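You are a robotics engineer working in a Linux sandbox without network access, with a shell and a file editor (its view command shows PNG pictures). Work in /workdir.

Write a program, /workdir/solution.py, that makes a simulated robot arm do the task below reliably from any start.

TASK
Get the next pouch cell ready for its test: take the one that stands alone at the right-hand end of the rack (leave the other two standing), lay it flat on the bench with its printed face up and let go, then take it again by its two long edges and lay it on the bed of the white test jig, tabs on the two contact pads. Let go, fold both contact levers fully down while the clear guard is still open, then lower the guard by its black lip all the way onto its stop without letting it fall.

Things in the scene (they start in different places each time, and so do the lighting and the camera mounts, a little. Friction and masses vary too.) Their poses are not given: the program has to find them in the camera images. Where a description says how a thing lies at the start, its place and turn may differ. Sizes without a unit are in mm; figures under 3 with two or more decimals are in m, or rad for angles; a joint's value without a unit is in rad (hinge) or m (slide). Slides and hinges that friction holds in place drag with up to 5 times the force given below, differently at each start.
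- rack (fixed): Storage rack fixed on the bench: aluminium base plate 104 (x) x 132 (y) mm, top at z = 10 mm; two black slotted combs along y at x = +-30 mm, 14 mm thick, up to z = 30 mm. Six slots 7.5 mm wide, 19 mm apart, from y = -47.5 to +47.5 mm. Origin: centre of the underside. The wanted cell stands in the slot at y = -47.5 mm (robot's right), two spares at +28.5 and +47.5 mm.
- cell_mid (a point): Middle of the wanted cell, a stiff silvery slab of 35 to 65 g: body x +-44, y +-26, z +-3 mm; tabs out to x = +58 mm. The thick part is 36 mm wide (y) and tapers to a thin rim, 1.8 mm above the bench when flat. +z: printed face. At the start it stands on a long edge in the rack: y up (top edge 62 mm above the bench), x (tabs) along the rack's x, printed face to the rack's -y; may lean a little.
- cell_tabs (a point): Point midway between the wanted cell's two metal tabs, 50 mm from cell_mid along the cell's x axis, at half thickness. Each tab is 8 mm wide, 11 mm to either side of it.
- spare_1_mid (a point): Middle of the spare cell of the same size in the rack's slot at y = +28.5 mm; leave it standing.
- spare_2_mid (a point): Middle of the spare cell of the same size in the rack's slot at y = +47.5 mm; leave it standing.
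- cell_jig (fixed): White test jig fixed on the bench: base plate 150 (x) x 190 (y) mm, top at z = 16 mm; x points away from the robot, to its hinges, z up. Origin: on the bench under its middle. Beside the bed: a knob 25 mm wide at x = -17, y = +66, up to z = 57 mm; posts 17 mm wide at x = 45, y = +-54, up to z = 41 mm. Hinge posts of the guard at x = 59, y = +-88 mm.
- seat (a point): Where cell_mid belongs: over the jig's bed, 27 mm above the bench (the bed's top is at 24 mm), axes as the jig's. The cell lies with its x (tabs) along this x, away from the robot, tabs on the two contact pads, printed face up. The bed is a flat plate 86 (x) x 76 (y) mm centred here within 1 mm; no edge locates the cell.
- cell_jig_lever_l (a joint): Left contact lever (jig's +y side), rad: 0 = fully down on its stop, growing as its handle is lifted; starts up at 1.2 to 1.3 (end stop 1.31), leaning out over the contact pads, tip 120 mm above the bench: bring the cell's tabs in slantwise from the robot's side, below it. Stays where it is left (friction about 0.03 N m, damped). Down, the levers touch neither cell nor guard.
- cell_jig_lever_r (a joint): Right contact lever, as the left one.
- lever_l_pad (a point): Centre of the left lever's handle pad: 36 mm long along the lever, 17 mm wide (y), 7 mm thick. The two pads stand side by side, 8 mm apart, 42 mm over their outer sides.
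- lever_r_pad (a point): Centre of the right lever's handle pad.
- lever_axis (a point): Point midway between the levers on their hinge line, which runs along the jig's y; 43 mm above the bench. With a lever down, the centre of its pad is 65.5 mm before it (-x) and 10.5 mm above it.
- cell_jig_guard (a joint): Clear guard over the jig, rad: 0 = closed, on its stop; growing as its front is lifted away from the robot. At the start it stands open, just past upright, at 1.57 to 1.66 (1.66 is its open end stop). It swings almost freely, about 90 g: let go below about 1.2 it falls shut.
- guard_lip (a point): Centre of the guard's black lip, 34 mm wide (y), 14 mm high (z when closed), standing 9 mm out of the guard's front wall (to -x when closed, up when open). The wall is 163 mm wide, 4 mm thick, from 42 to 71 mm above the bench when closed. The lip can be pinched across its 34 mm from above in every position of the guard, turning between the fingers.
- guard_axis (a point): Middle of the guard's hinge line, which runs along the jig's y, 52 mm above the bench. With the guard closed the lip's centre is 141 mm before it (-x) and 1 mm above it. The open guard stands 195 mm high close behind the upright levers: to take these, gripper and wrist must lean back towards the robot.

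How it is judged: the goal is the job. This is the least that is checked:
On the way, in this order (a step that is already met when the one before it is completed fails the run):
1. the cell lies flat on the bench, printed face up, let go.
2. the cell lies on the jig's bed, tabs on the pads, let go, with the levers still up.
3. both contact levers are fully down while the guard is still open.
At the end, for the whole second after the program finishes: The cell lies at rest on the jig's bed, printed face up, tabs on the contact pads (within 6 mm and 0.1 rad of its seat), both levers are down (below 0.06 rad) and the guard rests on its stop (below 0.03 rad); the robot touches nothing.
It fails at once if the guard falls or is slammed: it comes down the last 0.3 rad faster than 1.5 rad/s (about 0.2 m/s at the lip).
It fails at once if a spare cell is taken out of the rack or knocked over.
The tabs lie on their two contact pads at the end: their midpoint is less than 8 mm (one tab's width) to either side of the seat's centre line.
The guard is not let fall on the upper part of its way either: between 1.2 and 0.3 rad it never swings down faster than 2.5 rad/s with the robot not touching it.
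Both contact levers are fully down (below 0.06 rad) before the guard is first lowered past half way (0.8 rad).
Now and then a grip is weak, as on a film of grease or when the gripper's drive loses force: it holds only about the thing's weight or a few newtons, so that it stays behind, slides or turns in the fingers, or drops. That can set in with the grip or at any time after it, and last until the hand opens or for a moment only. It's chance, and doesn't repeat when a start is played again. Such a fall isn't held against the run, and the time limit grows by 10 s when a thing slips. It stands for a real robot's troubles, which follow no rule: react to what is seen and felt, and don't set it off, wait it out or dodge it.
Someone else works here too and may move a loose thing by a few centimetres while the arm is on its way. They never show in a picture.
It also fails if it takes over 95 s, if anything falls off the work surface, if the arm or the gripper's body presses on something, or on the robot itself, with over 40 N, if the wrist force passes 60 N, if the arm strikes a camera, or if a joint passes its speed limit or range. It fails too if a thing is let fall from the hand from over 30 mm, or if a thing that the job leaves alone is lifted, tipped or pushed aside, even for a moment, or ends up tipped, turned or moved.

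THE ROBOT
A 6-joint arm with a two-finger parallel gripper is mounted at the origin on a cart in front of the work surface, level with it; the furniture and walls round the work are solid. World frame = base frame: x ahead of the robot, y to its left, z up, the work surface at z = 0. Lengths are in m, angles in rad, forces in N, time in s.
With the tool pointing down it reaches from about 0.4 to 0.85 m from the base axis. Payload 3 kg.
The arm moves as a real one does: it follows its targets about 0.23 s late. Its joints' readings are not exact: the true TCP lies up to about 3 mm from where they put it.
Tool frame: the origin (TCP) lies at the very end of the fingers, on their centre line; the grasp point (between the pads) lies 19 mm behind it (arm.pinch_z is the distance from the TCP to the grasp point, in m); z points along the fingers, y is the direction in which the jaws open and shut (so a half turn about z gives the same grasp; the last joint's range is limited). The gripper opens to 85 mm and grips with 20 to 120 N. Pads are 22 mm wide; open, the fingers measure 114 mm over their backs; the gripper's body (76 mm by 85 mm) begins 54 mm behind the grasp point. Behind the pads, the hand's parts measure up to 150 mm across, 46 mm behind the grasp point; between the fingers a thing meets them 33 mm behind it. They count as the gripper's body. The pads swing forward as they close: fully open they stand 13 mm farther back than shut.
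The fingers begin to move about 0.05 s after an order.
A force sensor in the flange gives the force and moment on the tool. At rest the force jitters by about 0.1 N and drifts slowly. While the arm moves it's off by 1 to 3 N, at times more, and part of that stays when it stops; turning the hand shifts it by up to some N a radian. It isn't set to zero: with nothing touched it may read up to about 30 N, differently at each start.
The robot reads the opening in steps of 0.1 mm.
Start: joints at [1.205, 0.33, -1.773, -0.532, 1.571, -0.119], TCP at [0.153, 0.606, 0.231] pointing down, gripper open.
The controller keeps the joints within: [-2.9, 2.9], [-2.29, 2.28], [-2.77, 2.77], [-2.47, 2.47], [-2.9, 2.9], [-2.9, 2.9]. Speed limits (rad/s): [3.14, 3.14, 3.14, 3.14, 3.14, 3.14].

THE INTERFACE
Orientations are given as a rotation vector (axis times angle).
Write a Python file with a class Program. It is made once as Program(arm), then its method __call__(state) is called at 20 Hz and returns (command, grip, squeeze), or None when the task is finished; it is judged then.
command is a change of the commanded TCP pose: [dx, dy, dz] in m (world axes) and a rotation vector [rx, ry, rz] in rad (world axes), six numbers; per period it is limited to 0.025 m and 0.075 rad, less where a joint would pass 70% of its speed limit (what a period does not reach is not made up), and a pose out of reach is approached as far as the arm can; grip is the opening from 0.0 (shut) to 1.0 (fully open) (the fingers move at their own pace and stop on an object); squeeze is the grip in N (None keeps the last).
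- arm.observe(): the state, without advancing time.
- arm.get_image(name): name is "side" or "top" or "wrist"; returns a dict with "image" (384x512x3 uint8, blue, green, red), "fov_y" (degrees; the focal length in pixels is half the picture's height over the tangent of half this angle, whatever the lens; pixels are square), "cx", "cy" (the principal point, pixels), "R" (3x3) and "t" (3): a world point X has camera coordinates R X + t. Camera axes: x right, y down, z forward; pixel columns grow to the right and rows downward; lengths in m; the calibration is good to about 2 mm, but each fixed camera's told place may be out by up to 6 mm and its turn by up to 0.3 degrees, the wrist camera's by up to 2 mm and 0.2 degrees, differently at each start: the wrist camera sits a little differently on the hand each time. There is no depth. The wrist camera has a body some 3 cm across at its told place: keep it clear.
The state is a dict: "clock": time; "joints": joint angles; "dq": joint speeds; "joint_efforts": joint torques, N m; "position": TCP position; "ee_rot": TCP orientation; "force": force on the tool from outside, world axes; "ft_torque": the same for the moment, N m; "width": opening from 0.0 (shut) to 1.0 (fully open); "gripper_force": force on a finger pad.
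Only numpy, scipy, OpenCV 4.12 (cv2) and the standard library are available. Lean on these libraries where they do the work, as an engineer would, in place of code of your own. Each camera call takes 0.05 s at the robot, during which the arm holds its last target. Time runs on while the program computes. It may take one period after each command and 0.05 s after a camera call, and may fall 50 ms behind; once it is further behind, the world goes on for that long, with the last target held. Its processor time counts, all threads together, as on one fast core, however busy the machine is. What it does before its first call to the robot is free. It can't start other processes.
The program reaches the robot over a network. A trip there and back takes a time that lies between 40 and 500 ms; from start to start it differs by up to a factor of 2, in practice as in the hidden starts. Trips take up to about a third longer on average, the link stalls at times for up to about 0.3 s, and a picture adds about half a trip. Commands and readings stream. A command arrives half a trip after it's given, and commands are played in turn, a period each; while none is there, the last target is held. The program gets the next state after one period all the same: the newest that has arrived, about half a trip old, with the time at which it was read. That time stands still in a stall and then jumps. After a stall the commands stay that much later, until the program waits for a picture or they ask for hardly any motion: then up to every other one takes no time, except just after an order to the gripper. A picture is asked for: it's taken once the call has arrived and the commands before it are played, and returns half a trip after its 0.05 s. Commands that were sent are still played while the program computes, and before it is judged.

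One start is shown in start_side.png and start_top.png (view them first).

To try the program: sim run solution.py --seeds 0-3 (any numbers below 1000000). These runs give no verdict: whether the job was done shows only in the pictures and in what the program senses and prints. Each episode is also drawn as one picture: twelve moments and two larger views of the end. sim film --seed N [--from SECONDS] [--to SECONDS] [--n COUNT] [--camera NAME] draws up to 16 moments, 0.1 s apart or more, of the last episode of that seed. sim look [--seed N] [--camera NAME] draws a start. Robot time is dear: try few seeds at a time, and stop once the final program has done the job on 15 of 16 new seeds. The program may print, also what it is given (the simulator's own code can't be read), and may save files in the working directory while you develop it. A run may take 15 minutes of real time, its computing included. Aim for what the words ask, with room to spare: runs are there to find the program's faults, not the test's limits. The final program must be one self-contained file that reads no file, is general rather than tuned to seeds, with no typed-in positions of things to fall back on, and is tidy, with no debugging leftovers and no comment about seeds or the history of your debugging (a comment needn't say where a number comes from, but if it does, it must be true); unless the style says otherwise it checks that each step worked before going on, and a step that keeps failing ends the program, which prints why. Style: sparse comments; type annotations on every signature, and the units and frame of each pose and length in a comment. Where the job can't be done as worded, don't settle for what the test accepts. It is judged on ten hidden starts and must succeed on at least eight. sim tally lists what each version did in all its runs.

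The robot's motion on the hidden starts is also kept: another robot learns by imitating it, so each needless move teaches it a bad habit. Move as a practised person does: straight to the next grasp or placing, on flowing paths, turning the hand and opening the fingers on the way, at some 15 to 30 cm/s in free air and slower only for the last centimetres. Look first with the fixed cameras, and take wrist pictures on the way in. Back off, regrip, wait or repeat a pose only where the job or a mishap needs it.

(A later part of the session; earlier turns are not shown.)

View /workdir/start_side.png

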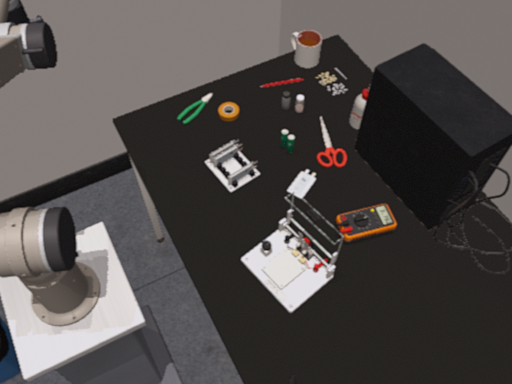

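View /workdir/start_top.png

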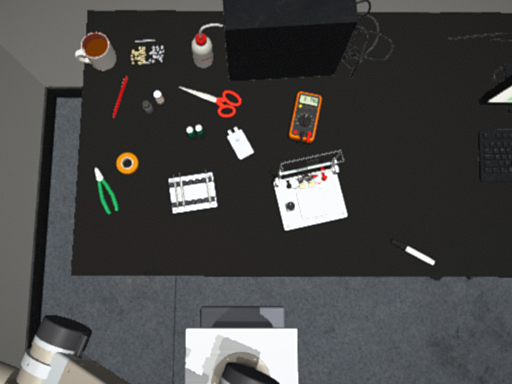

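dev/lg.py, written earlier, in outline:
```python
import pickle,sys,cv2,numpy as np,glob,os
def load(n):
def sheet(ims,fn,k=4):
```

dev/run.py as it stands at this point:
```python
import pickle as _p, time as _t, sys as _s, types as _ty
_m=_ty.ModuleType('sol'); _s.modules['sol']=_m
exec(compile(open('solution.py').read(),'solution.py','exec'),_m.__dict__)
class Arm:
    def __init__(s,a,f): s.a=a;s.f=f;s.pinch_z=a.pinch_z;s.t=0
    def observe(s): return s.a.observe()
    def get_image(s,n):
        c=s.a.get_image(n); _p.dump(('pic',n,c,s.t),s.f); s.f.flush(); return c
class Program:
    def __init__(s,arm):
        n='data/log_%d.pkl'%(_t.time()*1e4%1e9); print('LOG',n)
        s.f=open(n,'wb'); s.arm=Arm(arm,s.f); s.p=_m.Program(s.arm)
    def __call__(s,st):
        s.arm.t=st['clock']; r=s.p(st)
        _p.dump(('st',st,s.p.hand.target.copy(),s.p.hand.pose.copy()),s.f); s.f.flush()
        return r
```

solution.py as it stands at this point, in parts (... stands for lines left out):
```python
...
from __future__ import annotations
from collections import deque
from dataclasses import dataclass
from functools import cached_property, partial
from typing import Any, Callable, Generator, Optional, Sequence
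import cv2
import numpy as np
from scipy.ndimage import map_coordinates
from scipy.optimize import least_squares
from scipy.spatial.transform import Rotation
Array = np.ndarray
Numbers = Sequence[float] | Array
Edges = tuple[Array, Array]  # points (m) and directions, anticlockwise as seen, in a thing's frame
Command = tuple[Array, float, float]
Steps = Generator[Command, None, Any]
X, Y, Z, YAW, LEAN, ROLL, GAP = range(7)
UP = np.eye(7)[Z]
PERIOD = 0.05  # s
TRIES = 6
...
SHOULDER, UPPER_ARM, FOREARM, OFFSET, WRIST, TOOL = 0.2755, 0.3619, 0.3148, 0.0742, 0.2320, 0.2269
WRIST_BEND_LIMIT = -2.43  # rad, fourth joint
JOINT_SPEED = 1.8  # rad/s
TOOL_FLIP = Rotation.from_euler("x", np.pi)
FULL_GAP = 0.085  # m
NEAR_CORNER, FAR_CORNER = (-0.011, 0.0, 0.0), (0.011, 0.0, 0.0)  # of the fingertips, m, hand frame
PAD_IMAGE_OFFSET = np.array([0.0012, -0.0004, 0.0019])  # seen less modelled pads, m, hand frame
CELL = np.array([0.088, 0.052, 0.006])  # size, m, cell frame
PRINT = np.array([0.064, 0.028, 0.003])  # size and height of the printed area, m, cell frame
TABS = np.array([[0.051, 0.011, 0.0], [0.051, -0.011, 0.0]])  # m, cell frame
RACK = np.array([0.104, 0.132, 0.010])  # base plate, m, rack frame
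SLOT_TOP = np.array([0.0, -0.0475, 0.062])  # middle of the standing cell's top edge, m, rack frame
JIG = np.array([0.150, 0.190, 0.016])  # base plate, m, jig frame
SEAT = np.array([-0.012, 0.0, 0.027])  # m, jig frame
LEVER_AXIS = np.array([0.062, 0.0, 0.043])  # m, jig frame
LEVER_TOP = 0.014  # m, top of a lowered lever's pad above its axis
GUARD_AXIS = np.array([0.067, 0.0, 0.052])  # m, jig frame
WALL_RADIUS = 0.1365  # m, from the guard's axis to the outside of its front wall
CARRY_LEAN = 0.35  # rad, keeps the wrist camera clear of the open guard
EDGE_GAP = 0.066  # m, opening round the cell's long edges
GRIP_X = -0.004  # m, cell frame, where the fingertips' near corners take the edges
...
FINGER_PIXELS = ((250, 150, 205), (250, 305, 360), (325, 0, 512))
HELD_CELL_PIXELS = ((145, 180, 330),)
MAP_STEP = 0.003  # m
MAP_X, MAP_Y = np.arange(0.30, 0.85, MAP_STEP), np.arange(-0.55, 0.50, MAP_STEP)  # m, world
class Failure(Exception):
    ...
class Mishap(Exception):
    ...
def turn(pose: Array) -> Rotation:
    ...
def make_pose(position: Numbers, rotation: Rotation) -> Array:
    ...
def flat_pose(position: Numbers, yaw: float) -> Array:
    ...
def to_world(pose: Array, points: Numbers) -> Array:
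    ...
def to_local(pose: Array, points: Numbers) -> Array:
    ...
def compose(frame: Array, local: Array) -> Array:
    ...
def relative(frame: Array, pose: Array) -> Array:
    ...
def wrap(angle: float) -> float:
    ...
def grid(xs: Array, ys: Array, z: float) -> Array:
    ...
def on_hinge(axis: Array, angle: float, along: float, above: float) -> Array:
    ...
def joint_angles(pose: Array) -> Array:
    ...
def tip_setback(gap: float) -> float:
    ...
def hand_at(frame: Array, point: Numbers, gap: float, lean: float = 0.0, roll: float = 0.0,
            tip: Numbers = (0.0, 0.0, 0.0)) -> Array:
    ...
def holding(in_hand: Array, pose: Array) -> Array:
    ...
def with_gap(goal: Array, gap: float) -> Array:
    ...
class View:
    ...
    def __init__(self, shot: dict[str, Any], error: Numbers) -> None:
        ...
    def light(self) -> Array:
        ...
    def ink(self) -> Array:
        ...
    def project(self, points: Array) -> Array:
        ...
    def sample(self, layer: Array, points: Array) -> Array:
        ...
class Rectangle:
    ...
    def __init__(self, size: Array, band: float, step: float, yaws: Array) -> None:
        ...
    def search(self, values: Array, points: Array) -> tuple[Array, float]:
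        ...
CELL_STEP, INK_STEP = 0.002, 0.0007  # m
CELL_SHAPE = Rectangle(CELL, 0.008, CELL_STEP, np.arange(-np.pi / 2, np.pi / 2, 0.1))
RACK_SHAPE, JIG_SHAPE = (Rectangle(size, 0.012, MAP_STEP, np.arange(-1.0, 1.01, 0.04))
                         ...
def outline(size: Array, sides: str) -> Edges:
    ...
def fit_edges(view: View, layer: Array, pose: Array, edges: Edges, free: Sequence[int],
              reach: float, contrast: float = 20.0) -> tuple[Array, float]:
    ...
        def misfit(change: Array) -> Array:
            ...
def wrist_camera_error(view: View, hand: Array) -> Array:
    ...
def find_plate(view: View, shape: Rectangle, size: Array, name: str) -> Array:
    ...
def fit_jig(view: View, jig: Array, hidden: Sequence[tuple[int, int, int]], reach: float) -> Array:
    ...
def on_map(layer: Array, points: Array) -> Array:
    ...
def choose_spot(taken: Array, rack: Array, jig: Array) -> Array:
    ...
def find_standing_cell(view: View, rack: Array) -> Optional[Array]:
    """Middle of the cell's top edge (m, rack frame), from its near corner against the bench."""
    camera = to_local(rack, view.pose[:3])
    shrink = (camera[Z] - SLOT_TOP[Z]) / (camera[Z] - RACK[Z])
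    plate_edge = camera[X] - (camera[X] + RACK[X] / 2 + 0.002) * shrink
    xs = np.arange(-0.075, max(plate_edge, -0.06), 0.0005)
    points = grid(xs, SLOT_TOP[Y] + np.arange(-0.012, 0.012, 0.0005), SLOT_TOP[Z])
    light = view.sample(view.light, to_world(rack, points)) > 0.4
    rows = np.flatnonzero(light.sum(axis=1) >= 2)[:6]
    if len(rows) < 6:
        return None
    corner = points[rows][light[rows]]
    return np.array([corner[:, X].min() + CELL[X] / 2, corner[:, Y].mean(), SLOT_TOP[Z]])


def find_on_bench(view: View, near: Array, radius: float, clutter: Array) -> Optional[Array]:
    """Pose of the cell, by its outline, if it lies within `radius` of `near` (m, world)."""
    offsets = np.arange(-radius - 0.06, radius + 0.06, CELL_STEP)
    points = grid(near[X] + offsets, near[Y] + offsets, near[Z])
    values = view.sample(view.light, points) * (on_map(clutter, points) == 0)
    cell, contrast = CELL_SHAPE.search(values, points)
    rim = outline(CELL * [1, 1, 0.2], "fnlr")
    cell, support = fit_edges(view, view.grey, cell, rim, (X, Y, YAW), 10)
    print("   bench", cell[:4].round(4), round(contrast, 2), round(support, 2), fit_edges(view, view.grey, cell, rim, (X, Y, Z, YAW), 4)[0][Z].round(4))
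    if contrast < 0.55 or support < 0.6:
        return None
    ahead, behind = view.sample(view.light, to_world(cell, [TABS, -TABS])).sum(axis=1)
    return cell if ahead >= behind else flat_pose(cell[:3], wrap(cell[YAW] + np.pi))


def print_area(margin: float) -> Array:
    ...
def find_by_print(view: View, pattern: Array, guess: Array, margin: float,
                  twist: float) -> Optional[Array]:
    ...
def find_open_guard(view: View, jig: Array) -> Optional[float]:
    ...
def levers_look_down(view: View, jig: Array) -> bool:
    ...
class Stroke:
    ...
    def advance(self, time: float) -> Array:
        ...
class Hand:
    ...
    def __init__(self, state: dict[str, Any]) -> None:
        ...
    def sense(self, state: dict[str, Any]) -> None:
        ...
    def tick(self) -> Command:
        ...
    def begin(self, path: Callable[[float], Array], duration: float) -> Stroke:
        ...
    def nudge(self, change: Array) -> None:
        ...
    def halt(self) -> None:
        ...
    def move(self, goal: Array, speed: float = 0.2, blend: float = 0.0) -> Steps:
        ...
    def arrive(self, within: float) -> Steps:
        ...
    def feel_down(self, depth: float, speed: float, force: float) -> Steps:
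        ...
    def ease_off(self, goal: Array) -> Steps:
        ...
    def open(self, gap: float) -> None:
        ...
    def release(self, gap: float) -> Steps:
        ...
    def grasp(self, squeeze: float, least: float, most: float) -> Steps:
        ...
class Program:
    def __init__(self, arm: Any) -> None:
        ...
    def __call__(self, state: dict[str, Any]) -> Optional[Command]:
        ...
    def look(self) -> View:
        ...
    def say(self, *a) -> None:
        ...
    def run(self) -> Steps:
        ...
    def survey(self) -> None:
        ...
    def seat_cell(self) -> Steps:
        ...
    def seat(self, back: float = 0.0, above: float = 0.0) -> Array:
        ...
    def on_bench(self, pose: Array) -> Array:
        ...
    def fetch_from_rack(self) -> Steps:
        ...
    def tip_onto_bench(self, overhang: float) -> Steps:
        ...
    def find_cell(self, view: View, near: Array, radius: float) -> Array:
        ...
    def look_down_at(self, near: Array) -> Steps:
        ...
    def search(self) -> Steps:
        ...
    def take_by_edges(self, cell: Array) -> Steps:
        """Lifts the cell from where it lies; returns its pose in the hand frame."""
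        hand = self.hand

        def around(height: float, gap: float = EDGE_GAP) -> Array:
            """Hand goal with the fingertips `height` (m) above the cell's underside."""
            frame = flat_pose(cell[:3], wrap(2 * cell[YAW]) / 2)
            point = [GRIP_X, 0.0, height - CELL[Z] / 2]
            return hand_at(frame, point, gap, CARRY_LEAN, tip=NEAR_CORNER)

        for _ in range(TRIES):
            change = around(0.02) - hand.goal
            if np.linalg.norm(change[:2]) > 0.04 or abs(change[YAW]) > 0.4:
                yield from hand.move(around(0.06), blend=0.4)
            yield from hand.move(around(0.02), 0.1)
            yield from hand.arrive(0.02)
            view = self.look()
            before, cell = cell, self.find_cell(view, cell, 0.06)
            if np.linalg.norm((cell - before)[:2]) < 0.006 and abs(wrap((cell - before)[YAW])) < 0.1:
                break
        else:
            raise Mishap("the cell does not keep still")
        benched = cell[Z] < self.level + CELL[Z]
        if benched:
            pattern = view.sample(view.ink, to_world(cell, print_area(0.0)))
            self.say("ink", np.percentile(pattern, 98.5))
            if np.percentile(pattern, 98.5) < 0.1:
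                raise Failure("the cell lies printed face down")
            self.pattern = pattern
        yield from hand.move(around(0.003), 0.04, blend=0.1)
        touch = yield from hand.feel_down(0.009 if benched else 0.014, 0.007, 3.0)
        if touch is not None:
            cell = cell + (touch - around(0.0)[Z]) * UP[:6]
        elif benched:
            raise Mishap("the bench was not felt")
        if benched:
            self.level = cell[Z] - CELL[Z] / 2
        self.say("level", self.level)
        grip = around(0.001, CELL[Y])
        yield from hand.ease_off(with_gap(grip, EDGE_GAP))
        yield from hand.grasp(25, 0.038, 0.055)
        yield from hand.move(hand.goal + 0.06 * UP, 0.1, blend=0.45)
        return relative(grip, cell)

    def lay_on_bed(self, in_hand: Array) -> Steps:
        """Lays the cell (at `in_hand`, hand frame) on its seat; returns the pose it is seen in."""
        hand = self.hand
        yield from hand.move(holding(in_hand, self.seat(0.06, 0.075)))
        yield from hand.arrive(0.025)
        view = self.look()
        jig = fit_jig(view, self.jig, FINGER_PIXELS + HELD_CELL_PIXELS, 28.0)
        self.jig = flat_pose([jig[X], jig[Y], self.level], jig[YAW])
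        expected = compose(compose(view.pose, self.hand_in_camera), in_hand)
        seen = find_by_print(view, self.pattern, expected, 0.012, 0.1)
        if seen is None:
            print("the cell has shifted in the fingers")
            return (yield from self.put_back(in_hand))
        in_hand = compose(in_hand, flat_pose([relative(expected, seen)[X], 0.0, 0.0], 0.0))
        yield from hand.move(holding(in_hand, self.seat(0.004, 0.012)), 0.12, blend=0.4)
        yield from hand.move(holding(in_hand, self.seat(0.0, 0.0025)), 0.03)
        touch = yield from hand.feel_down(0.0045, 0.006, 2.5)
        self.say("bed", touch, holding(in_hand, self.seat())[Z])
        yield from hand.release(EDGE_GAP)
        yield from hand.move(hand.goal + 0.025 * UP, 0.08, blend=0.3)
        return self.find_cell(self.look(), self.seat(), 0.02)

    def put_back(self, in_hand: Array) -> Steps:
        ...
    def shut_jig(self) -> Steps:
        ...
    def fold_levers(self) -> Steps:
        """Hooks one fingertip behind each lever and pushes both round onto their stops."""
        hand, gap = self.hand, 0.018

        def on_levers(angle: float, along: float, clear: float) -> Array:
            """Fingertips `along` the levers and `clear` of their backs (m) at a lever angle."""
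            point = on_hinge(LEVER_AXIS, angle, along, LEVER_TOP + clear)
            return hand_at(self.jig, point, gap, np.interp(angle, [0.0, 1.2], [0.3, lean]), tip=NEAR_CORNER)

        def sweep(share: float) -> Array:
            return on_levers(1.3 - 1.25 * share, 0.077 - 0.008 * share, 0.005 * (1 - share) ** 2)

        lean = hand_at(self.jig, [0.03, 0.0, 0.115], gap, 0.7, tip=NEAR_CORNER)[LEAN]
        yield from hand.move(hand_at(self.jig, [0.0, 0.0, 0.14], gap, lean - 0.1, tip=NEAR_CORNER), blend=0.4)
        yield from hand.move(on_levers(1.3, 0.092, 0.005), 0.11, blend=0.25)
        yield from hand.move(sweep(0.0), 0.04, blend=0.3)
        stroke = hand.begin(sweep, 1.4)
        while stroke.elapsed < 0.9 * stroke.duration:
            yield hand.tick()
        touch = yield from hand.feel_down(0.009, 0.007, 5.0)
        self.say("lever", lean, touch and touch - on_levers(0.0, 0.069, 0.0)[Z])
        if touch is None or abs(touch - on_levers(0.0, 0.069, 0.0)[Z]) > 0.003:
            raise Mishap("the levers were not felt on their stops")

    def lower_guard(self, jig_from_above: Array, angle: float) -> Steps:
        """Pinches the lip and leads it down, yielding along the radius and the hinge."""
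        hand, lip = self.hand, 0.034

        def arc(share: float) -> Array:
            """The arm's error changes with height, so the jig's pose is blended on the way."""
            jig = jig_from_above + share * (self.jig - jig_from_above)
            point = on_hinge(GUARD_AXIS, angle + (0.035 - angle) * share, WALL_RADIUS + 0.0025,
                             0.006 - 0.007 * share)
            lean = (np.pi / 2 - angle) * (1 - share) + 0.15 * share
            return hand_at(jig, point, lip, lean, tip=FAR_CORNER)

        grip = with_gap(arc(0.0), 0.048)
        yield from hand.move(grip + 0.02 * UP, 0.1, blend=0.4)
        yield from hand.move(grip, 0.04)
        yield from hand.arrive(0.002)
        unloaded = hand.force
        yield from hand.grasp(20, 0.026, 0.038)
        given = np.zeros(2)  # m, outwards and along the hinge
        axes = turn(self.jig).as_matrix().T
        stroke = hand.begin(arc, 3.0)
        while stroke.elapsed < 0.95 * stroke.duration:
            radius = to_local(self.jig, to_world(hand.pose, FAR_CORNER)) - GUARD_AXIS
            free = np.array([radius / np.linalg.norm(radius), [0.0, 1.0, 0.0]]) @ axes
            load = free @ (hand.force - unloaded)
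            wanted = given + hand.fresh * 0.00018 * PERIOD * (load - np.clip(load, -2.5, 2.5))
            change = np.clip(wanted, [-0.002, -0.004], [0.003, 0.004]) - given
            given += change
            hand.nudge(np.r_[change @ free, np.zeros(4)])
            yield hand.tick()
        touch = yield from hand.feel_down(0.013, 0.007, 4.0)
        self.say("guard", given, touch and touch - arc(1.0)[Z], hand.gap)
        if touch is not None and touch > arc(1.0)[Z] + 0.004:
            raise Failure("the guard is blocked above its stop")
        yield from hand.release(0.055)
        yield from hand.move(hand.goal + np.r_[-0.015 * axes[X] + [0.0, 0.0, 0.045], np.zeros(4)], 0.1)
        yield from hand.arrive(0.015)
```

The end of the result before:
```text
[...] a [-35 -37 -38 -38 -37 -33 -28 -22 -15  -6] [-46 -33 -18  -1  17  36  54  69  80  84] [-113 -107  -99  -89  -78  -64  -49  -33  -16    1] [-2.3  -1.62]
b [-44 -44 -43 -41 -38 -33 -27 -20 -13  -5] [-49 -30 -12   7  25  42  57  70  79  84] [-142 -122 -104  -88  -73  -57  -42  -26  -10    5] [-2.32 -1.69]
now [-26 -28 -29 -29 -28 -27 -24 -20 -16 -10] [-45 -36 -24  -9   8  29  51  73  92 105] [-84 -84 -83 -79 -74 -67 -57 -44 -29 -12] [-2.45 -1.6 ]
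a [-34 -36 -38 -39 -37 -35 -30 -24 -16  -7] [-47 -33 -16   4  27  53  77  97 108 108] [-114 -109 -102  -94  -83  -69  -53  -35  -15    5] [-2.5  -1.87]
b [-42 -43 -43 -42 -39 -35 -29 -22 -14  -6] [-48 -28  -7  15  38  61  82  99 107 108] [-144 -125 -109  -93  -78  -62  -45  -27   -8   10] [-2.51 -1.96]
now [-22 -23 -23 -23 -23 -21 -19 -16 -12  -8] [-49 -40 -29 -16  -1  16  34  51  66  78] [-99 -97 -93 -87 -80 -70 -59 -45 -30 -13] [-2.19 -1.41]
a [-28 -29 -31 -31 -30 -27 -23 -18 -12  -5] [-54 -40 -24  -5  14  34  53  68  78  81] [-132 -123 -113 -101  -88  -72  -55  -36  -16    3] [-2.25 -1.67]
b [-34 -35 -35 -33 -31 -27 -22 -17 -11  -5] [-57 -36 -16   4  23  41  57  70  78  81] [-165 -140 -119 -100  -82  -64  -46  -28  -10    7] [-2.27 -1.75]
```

```bash
cd /workdir; python3 - <<'E'
exec(open('dev/ed.py').read())
cut("    xs = np.arange(-0.075, max(plate_edge","def find_on_bench",'''    points = grid(np.arange(plate_edge, -0.066, -0.0005),
                  SLOT_TOP[Y] + np.arange(-0.008, 0.0081, 0.0005), SLOT_TOP[Z])
    if len(points) < 8:
        return None
    grey = view.sample(view.grey, to_world(rack, points))
    ridge = np.clip(grey - grey[:, [0, -1]].max(axis=1, keepdims=True) - 25, 0, None)
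    length = int(np.argmin(np.r_[ridge.any(axis=1), False]))
    if length < 6:
        return None
    corner = slice(length - 6, length)
    y = np.average(points[corner, :, Y], weights=ridge[corner])
    return np.array([points[length - 1, 0, X] + CELL[X] / 2, y, SLOT_TOP[Z]])


''')
cut("        unloaded = hand.force\n","        touch = yield from hand.feel_down(0.013",'''        yield from hand.grasp(20, 0.026, 0.038)
        hand.open(hand.gap + 0.0006)
        stroke = hand.begin(arc, 3.0)
        while stroke.elapsed < 0.95 * stroke.duration:
            yield hand.tick()
        axes = turn(self.jig).as_matrix().T
''')
rep('self.say("guard", given,','self.say("guard",')
rep("hand.feel_down(0.013, 0.007, 4.0)","hand.feel_down(0.012, 0.006, 3.0)")
rep("(0.035 - angle)","(0.02 - angle)")
rep("1.3 - 1.25 * share","1.3 - 1.26 * share")
rep("hand.feel_down(0.009, 0.007, 5.0)","hand.feel_down(0.008, 0.005, 5.0)")
rep("self.seat(0.0, 0.0025)), 0.03)\n        touch = yield from hand.feel_down(0.0045, 0.006, 2.5)","self.seat(0.0, 0.003)), 0.03)\n        touch = yield from hand.feel_down(0.005, 0.004, 2.5)")
rep("around(0.003), 0.04, blend=0.1)\n        touch = yield from hand.feel_down(0.009 if benched else 0.014, 0.007, 3.0)","around(0.002), 0.04, blend=0.1)\n        touch = yield from hand.feel_down(0.008 if benched else 0.014, 0.0055, 3.0)")
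save()
E
cat > dev/off8.py <<'E'
import sys,time; sys.path.insert(0,'dev')
from lg import *
from solution import *
for f in sorted(glob.glob('data/log*')):
    S,P=load(f)
    if P[1][2]>0: continue
    e=np.zeros(3);r=find_plate(View(P[0][1],e),RACK_SHAPE,RACK,'');v=View(P[2][1],e);r,s=fit_edges(v,v.grey,r,outline(RACK,'fnr'),(X,Y,YAW),26);print(f,s,find_standing_cell(v,r))
S,P=load('171807356');v=View(P[4][1],e);r,s=fit_edges(v,v.grey,flat_pose([.451,.2516,0],-.2),outline(RACK,'fnr'),(X,Y,YAW),26);print('empty',s,find_standing_cell(v,r))
E
python3 dev/off8.py; sim run dev/run.py --seeds 5,6 | grep -v bench
```

```text
data/log_171806172.pkl 0.8541666666666666 [-0.0012 -0.0485  0.062 ]
data/log_171806785.pkl 0.90625 [ 0.0007 -0.0486  0.062 ]
data/log_171806924.pkl 0.9166666666666666 [-0.0072 -0.0483  0.062 ]
data/log_171807356.pkl 0.8645833333333334 [-0.0067 -0.0481  0.062 ]
data/log_174597773.pkl 0.8541666666666666 [-0.0012 -0.0484  0.062 ]
data/log_174601057.pkl 0.90625 [ 0.0007 -0.0485  0.062 ]
data/log_174603124.pkl 0.875 [-0.0067 -0.0482  0.062 ]
data/log_174607129.pkl 0.8645833333333334 [-0.0065 -0.0484  0.062 ]
data/log_176986772.pkl 0.8645833333333334 [-0.0065 -0.0484  0.062 ]
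data/log_176988052.pkl 0.875 [ 0.0037 -0.0484  0.062 ]
data/log_176988774.pkl 0.90625 [-0.0043 -0.0488  0.062 ]
empty 0.8333333333333334 None
seed 5: ran (28.52 s, 0.21 s of it while the program computed)
  peaks (forces smoothed over 0.04 s; joint_speed as a share of its limit): {'wrist_N': 23.31, 'joint_speed': 0.57}
  printed:
    LOG data/log_178359155.pkl
    cam [ 0.0015 -0.0021  0.0005] 1.0
    0.0 coarse [ 0.513  0.239  0.    -0.36 ] [ 0.477 -0.187  0.    -0.04 ] [ 0.54   0.013  0.    -0.5  ]
    2.99 rack [ 0.5164  0.2389  0.     -0.3912] 0.9062 [-0.0075 -0.0483  0.062 ] [ 0.0803 -0.0337  0.269 ] -0.0008
       gap 4.63 0.0049 30.4
    7.23 foot None 0.024
    9.95 ink 0.2424
    11.58 level -0.0024
       gap 12.48 0.046 25.2
       jig [ 0.4801 -0.1895 -0.0018 -0.0382] 0.7 0.25
       ink 0.95 [-0.0007  0.     -0.      0.      0.      0.    ]
    16.07 bed 0.0247 0.0231
       ink 0.94 [ 0.  0.  0.  0. -0. -0.]
    16.52 seated [ 0.  0.  0.  0. -0. -0.]
    20.12 lever 0.675 0.0002
       jig [ 4.790e-01 -1.893e-01 -2.000e-04 -3.860e-02] 0.72 0.5
       guard 1.6220000000000003 137.6598242521286 0.3583567589521408
       levers 49.099999999999994 86.0 201.0
       gap 22.85 0.0329 24.0
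    26.3 guard 0.0001 0.0335
    done
seed 6: ran (29.09 s, 0.08 s of it while the program computed)
  peaks (forces smoothed over 0.04 s; joint_speed as a share of its limit): {'wrist_N': 39.88, 'joint_speed': 0.53}
  printed:
    LOG data/log_178360450.pkl
    cam [ 0.0017 -0.0001 -0.0012] 1.0
    0.0 coarse [ 0.399  0.284  0.    -0.12 ] [ 0.483 -0.277  0.     0.12 ] [ 0.5   -0.057  0.    -0.   ]
    2.64 rack [ 0.4002  0.2869  0.     -0.124 ] 0.8542 [ 0.0042 -0.0485  0.062 ] [ 0.0947 -0.0436  0.266 ] 0.0027
       gap 4.28 0.0049 30.3
    7.28 foot None 0.024
    9.58 ink 0.2461
    11.32 level -0.0028
       gap 12.16 0.0463 24.8
       jig [ 0.4829 -0.2766 -0.0014  0.1135] 0.7 0.25
       ink 0.86 [ 0.  0.  0.  0. -0. -0.]
    15.83 bed 0.025 0.0227
       ink 0.86 [ 0.     -0.0007  0.      0.     -0.     -0.    ]
    16.44 seated [ 0.     -0.0007  0.      0.     -0.     -0.    ]
    20.35 lever 0.7 0.0003
       jig [ 0.4823 -0.2764  0.0005  0.1139] 0.75 0.47
       guard 1.6300000000000003 139.4788139462471 0.33551332354545593
       levers 47.0 91.1 213.0
       gap 23.18 0.0328 24.6
    26.89 guard -0.0012 0.0334
    done
seed 5 drawn, picture: /workdir/pics/film_24_5.png
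seed 6 drawn, picture: /workdir/pics/film_24_6.png
2 run
```

```bash
cd /workdir; cat > dev/rad.py <<'E'
import sys; sys.path.insert(0,'dev')
from lg import *
from solution import *
S,P=load(sys.argv[1]);jig=np.r_[eval(sys.argv[2]),0,0];t0=float(sys.argv[3]);F0=[s for s in S if s[0]['clock']<t0-.4][-1][0]['force']
for st,T,Q in S[::2]:
    if st['clock']>t0:
        r=to_local(jig,to_world(Q,np.add(FAR_CORNER,[0,0,.0009])))-GUARD_AXIS
        print('%.2f a %.2f r %.1f y %.1f'%(st['clock'],np.arctan2(r[2],-r[0]),np.hypot(r[0],r[2])*1000,r[1]*1000),(st['force']-F0).round(1),round(st['gripper_force'],1),round(st['width']*85,1))
E
python3 dev/rad.py 178360450 .4826,-.2765,0,.114 23.0; python3 dev/lg.py 178360450; sim film --seed 6 --from 7.0 --to 9.25 --n 16 --camera wrist
```

View /workdir/pics/b.png

```text
23.03 a 1.67 r 140.7 y 0.1 [ 0.5 -0.9  0.9] 0.0 43.4
23.13 a 1.67 r 140.8 y -0.4 [0.7 1.8 6.2] 25.0 32.8
23.23 a 1.67 r 140.8 y -0.3 [ 1.1 -1.3  4. ] 24.7 32.8
23.33 a 1.67 r 140.7 y -0.2 [ 1.4 -2.  -0.8] 10.2 33.4
23.43 a 1.67 r 140.5 y -0.2 [ 1.8 -2.6 11.9] 10.4 33.4
23.54 a 1.67 r 140.4 y -0.2 [ 2.9 -3.  22.4] 11.3 33.4
23.63 a 1.66 r 139.6 y 0.1 [  4.5 -14.1  25.7] 12.0 33.4
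23.73 a 1.65 r 139.4 y 0.2 [  4.3 -20.8  21.5] 11.8 33.4
23.83 a 1.61 r 139.0 y 0.2 [  4.4 -18.   20.7] 11.8 33.4
23.93 a 1.57 r 138.5 y 0.1 [  3.2 -14.9  20.5] 12.0 33.4
24.03 a 1.52 r 137.9 y 0.1 [  2.8 -15.1  18.6] 12.0 33.4
24.13 a 1.46 r 137.3 y 0.2 [  1.7 -15.4  17.1] 12.1 33.4
24.23 a 1.40 r 136.8 y 0.2 [  0.8 -16.   14.1] 12.1 33.4
24.33 a 1.33 r 136.2 y 0.2 [  0.6 -16.1  13.2] 12.0 33.4
24.44 a 1.25 r 135.7 y 0.3 [  0.3 -16.2   9.4] 11.9 33.4
24.53 a 1.18 r 135.3 y 0.3 [  0.6 -16.7   8.4] 12.5 33.4
24.63 a 1.10 r 135.0 y 0.4 [  1.5 -16.6   6.4] 13.7 33.4
24.73 a 1.02 r 134.8 y 0.4 [  1.6 -17.7   4.4] 14.1 33.4
24.84 a 0.93 r 134.9 y 0.7 [ 12.6 -22.3  -9.2] 11.8 33.4
24.93 a 0.87 r 136.0 y 1.0 [ 23.2 -28.1 -19.2] 14.4 33.4
25.03 a 0.79 r 136.5 y 0.7 [ 15.2 -21.6  -9.5] 11.3 33.4
25.12 a 0.71 r 136.5 y 0.5 [ 10.6 -17.5  -3.5] 9.9 33.4
25.24 a 0.62 r 136.5 y 0.4 [  4.9 -15.2  -0.4] 9.7 33.4
25.32 a 0.55 r 136.5 y 0.4 [  3.4 -14.9   2.1] 9.7 33.4
25.43 a 0.47 r 136.5 y 0.4 [  1.8 -13.1   2.2] 9.7 33.4
25.54 a 0.38 r 136.6 y 0.4 [  2.2 -13.5   2.1] 9.7 33.4
25.63 a 0.32 r 136.7 y 0.4 [  0.3 -14.5   1.4] 9.7 33.4
25.73 a 0.26 r 136.8 y 0.4 [  0.8 -14.    1.7] 9.7 33.4
25.84 a 0.19 r 137.0 y 0.4 [  2.  -14.    2.2] 9.7 33.4
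25.93 a 0.15 r 137.1 y 0.4 [  1.5 -14.9   1.1] 9.7 33.4
26.01 a 0.11 r 137.2 y 0.4 [  1.7 -14.9   1.4] 9.7 33.4
26.14 a 0.06 r 137.4 y 0.4 [  2.1 -15.6   1. ] 9.7 33.4
26.23 a 0.04 r 137.5 y 0.4 [  3.  -14.7   1.8] 9.7 33.4
26.33 a 0.02 r 137.5 y 0.4 [  3.  -15.7   1.9] 9.7 33.4
26.44 a 0.01 r 137.6 y 0.4 [  3.1 -15.3   1.4] 9.7 33.4
26.53 a 0.00 r 137.6 y 0.4 [  2.7 -15.6   1.9] 9.7 33.4
26.63 a -0.01 r 137.7 y 0.4 [  3.3 -15.7   2.3] 9.8 33.4
26.73 a -0.01 r 137.7 y 0.4 [  4.6 -16.8   2.1] 9.8 33.4
26.83 a -0.02 r 137.7 y 0.5 [  4.5 -17.5   2.2] 9.9 33.4
26.94 a -0.02 r 137.7 y 0.3 [ -0.7 -14.2  12.2] 10.5 33.4
27.03 a -0.02 r 137.6 y 0.2 [ -4.4 -12.1  19.5] 11.2 33.4
27.13 a -0.02 r 136.9 y 1.8 [ 1.4 -0.6  1.2] 0.0 45.4
27.23 a -0.02 r 136.9 y 2.0 [ 1.4 -0.7  1.9] 0.0 54.9
27.33 a -0.03 r 138.1 y 1.9 [ 1.7 -1.3  2.3] 0.0 55.0
27.43 a -0.00 r 139.7 y 1.4 [ 1.1 -0.3 -0.7] 0.0 55.0
27.53 a 0.06 r 142.6 y 0.7 [0.8 0.4 0.2] 0.0 55.0
27.63 a 0.13 r 147.1 y 0.3 [ 1.6 -0.7 -0. ] 0.0 55.0
27.73 a 0.20 r 152.2 y 0.2 [ 0.1 -0.3  0.8] 0.0 55.0
picture: /workdir/pics/part_0_6.png
```

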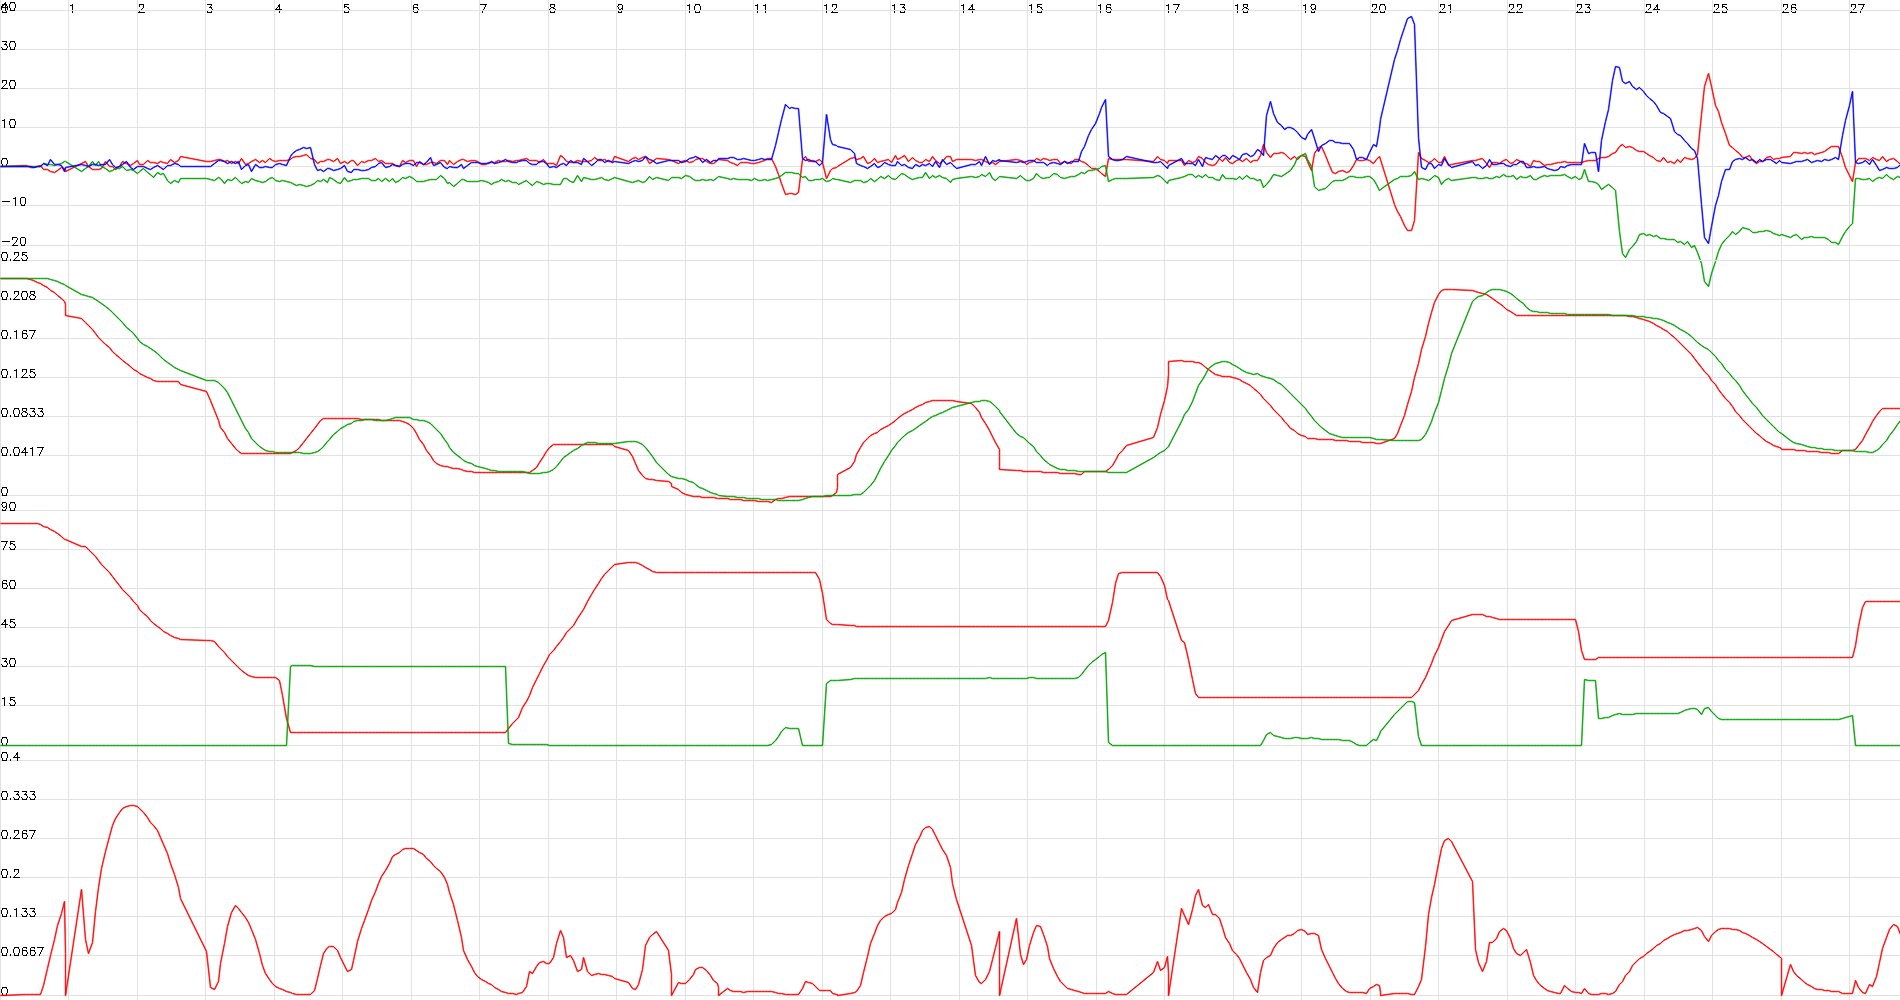

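View /workdir/pics/part_0_6.png

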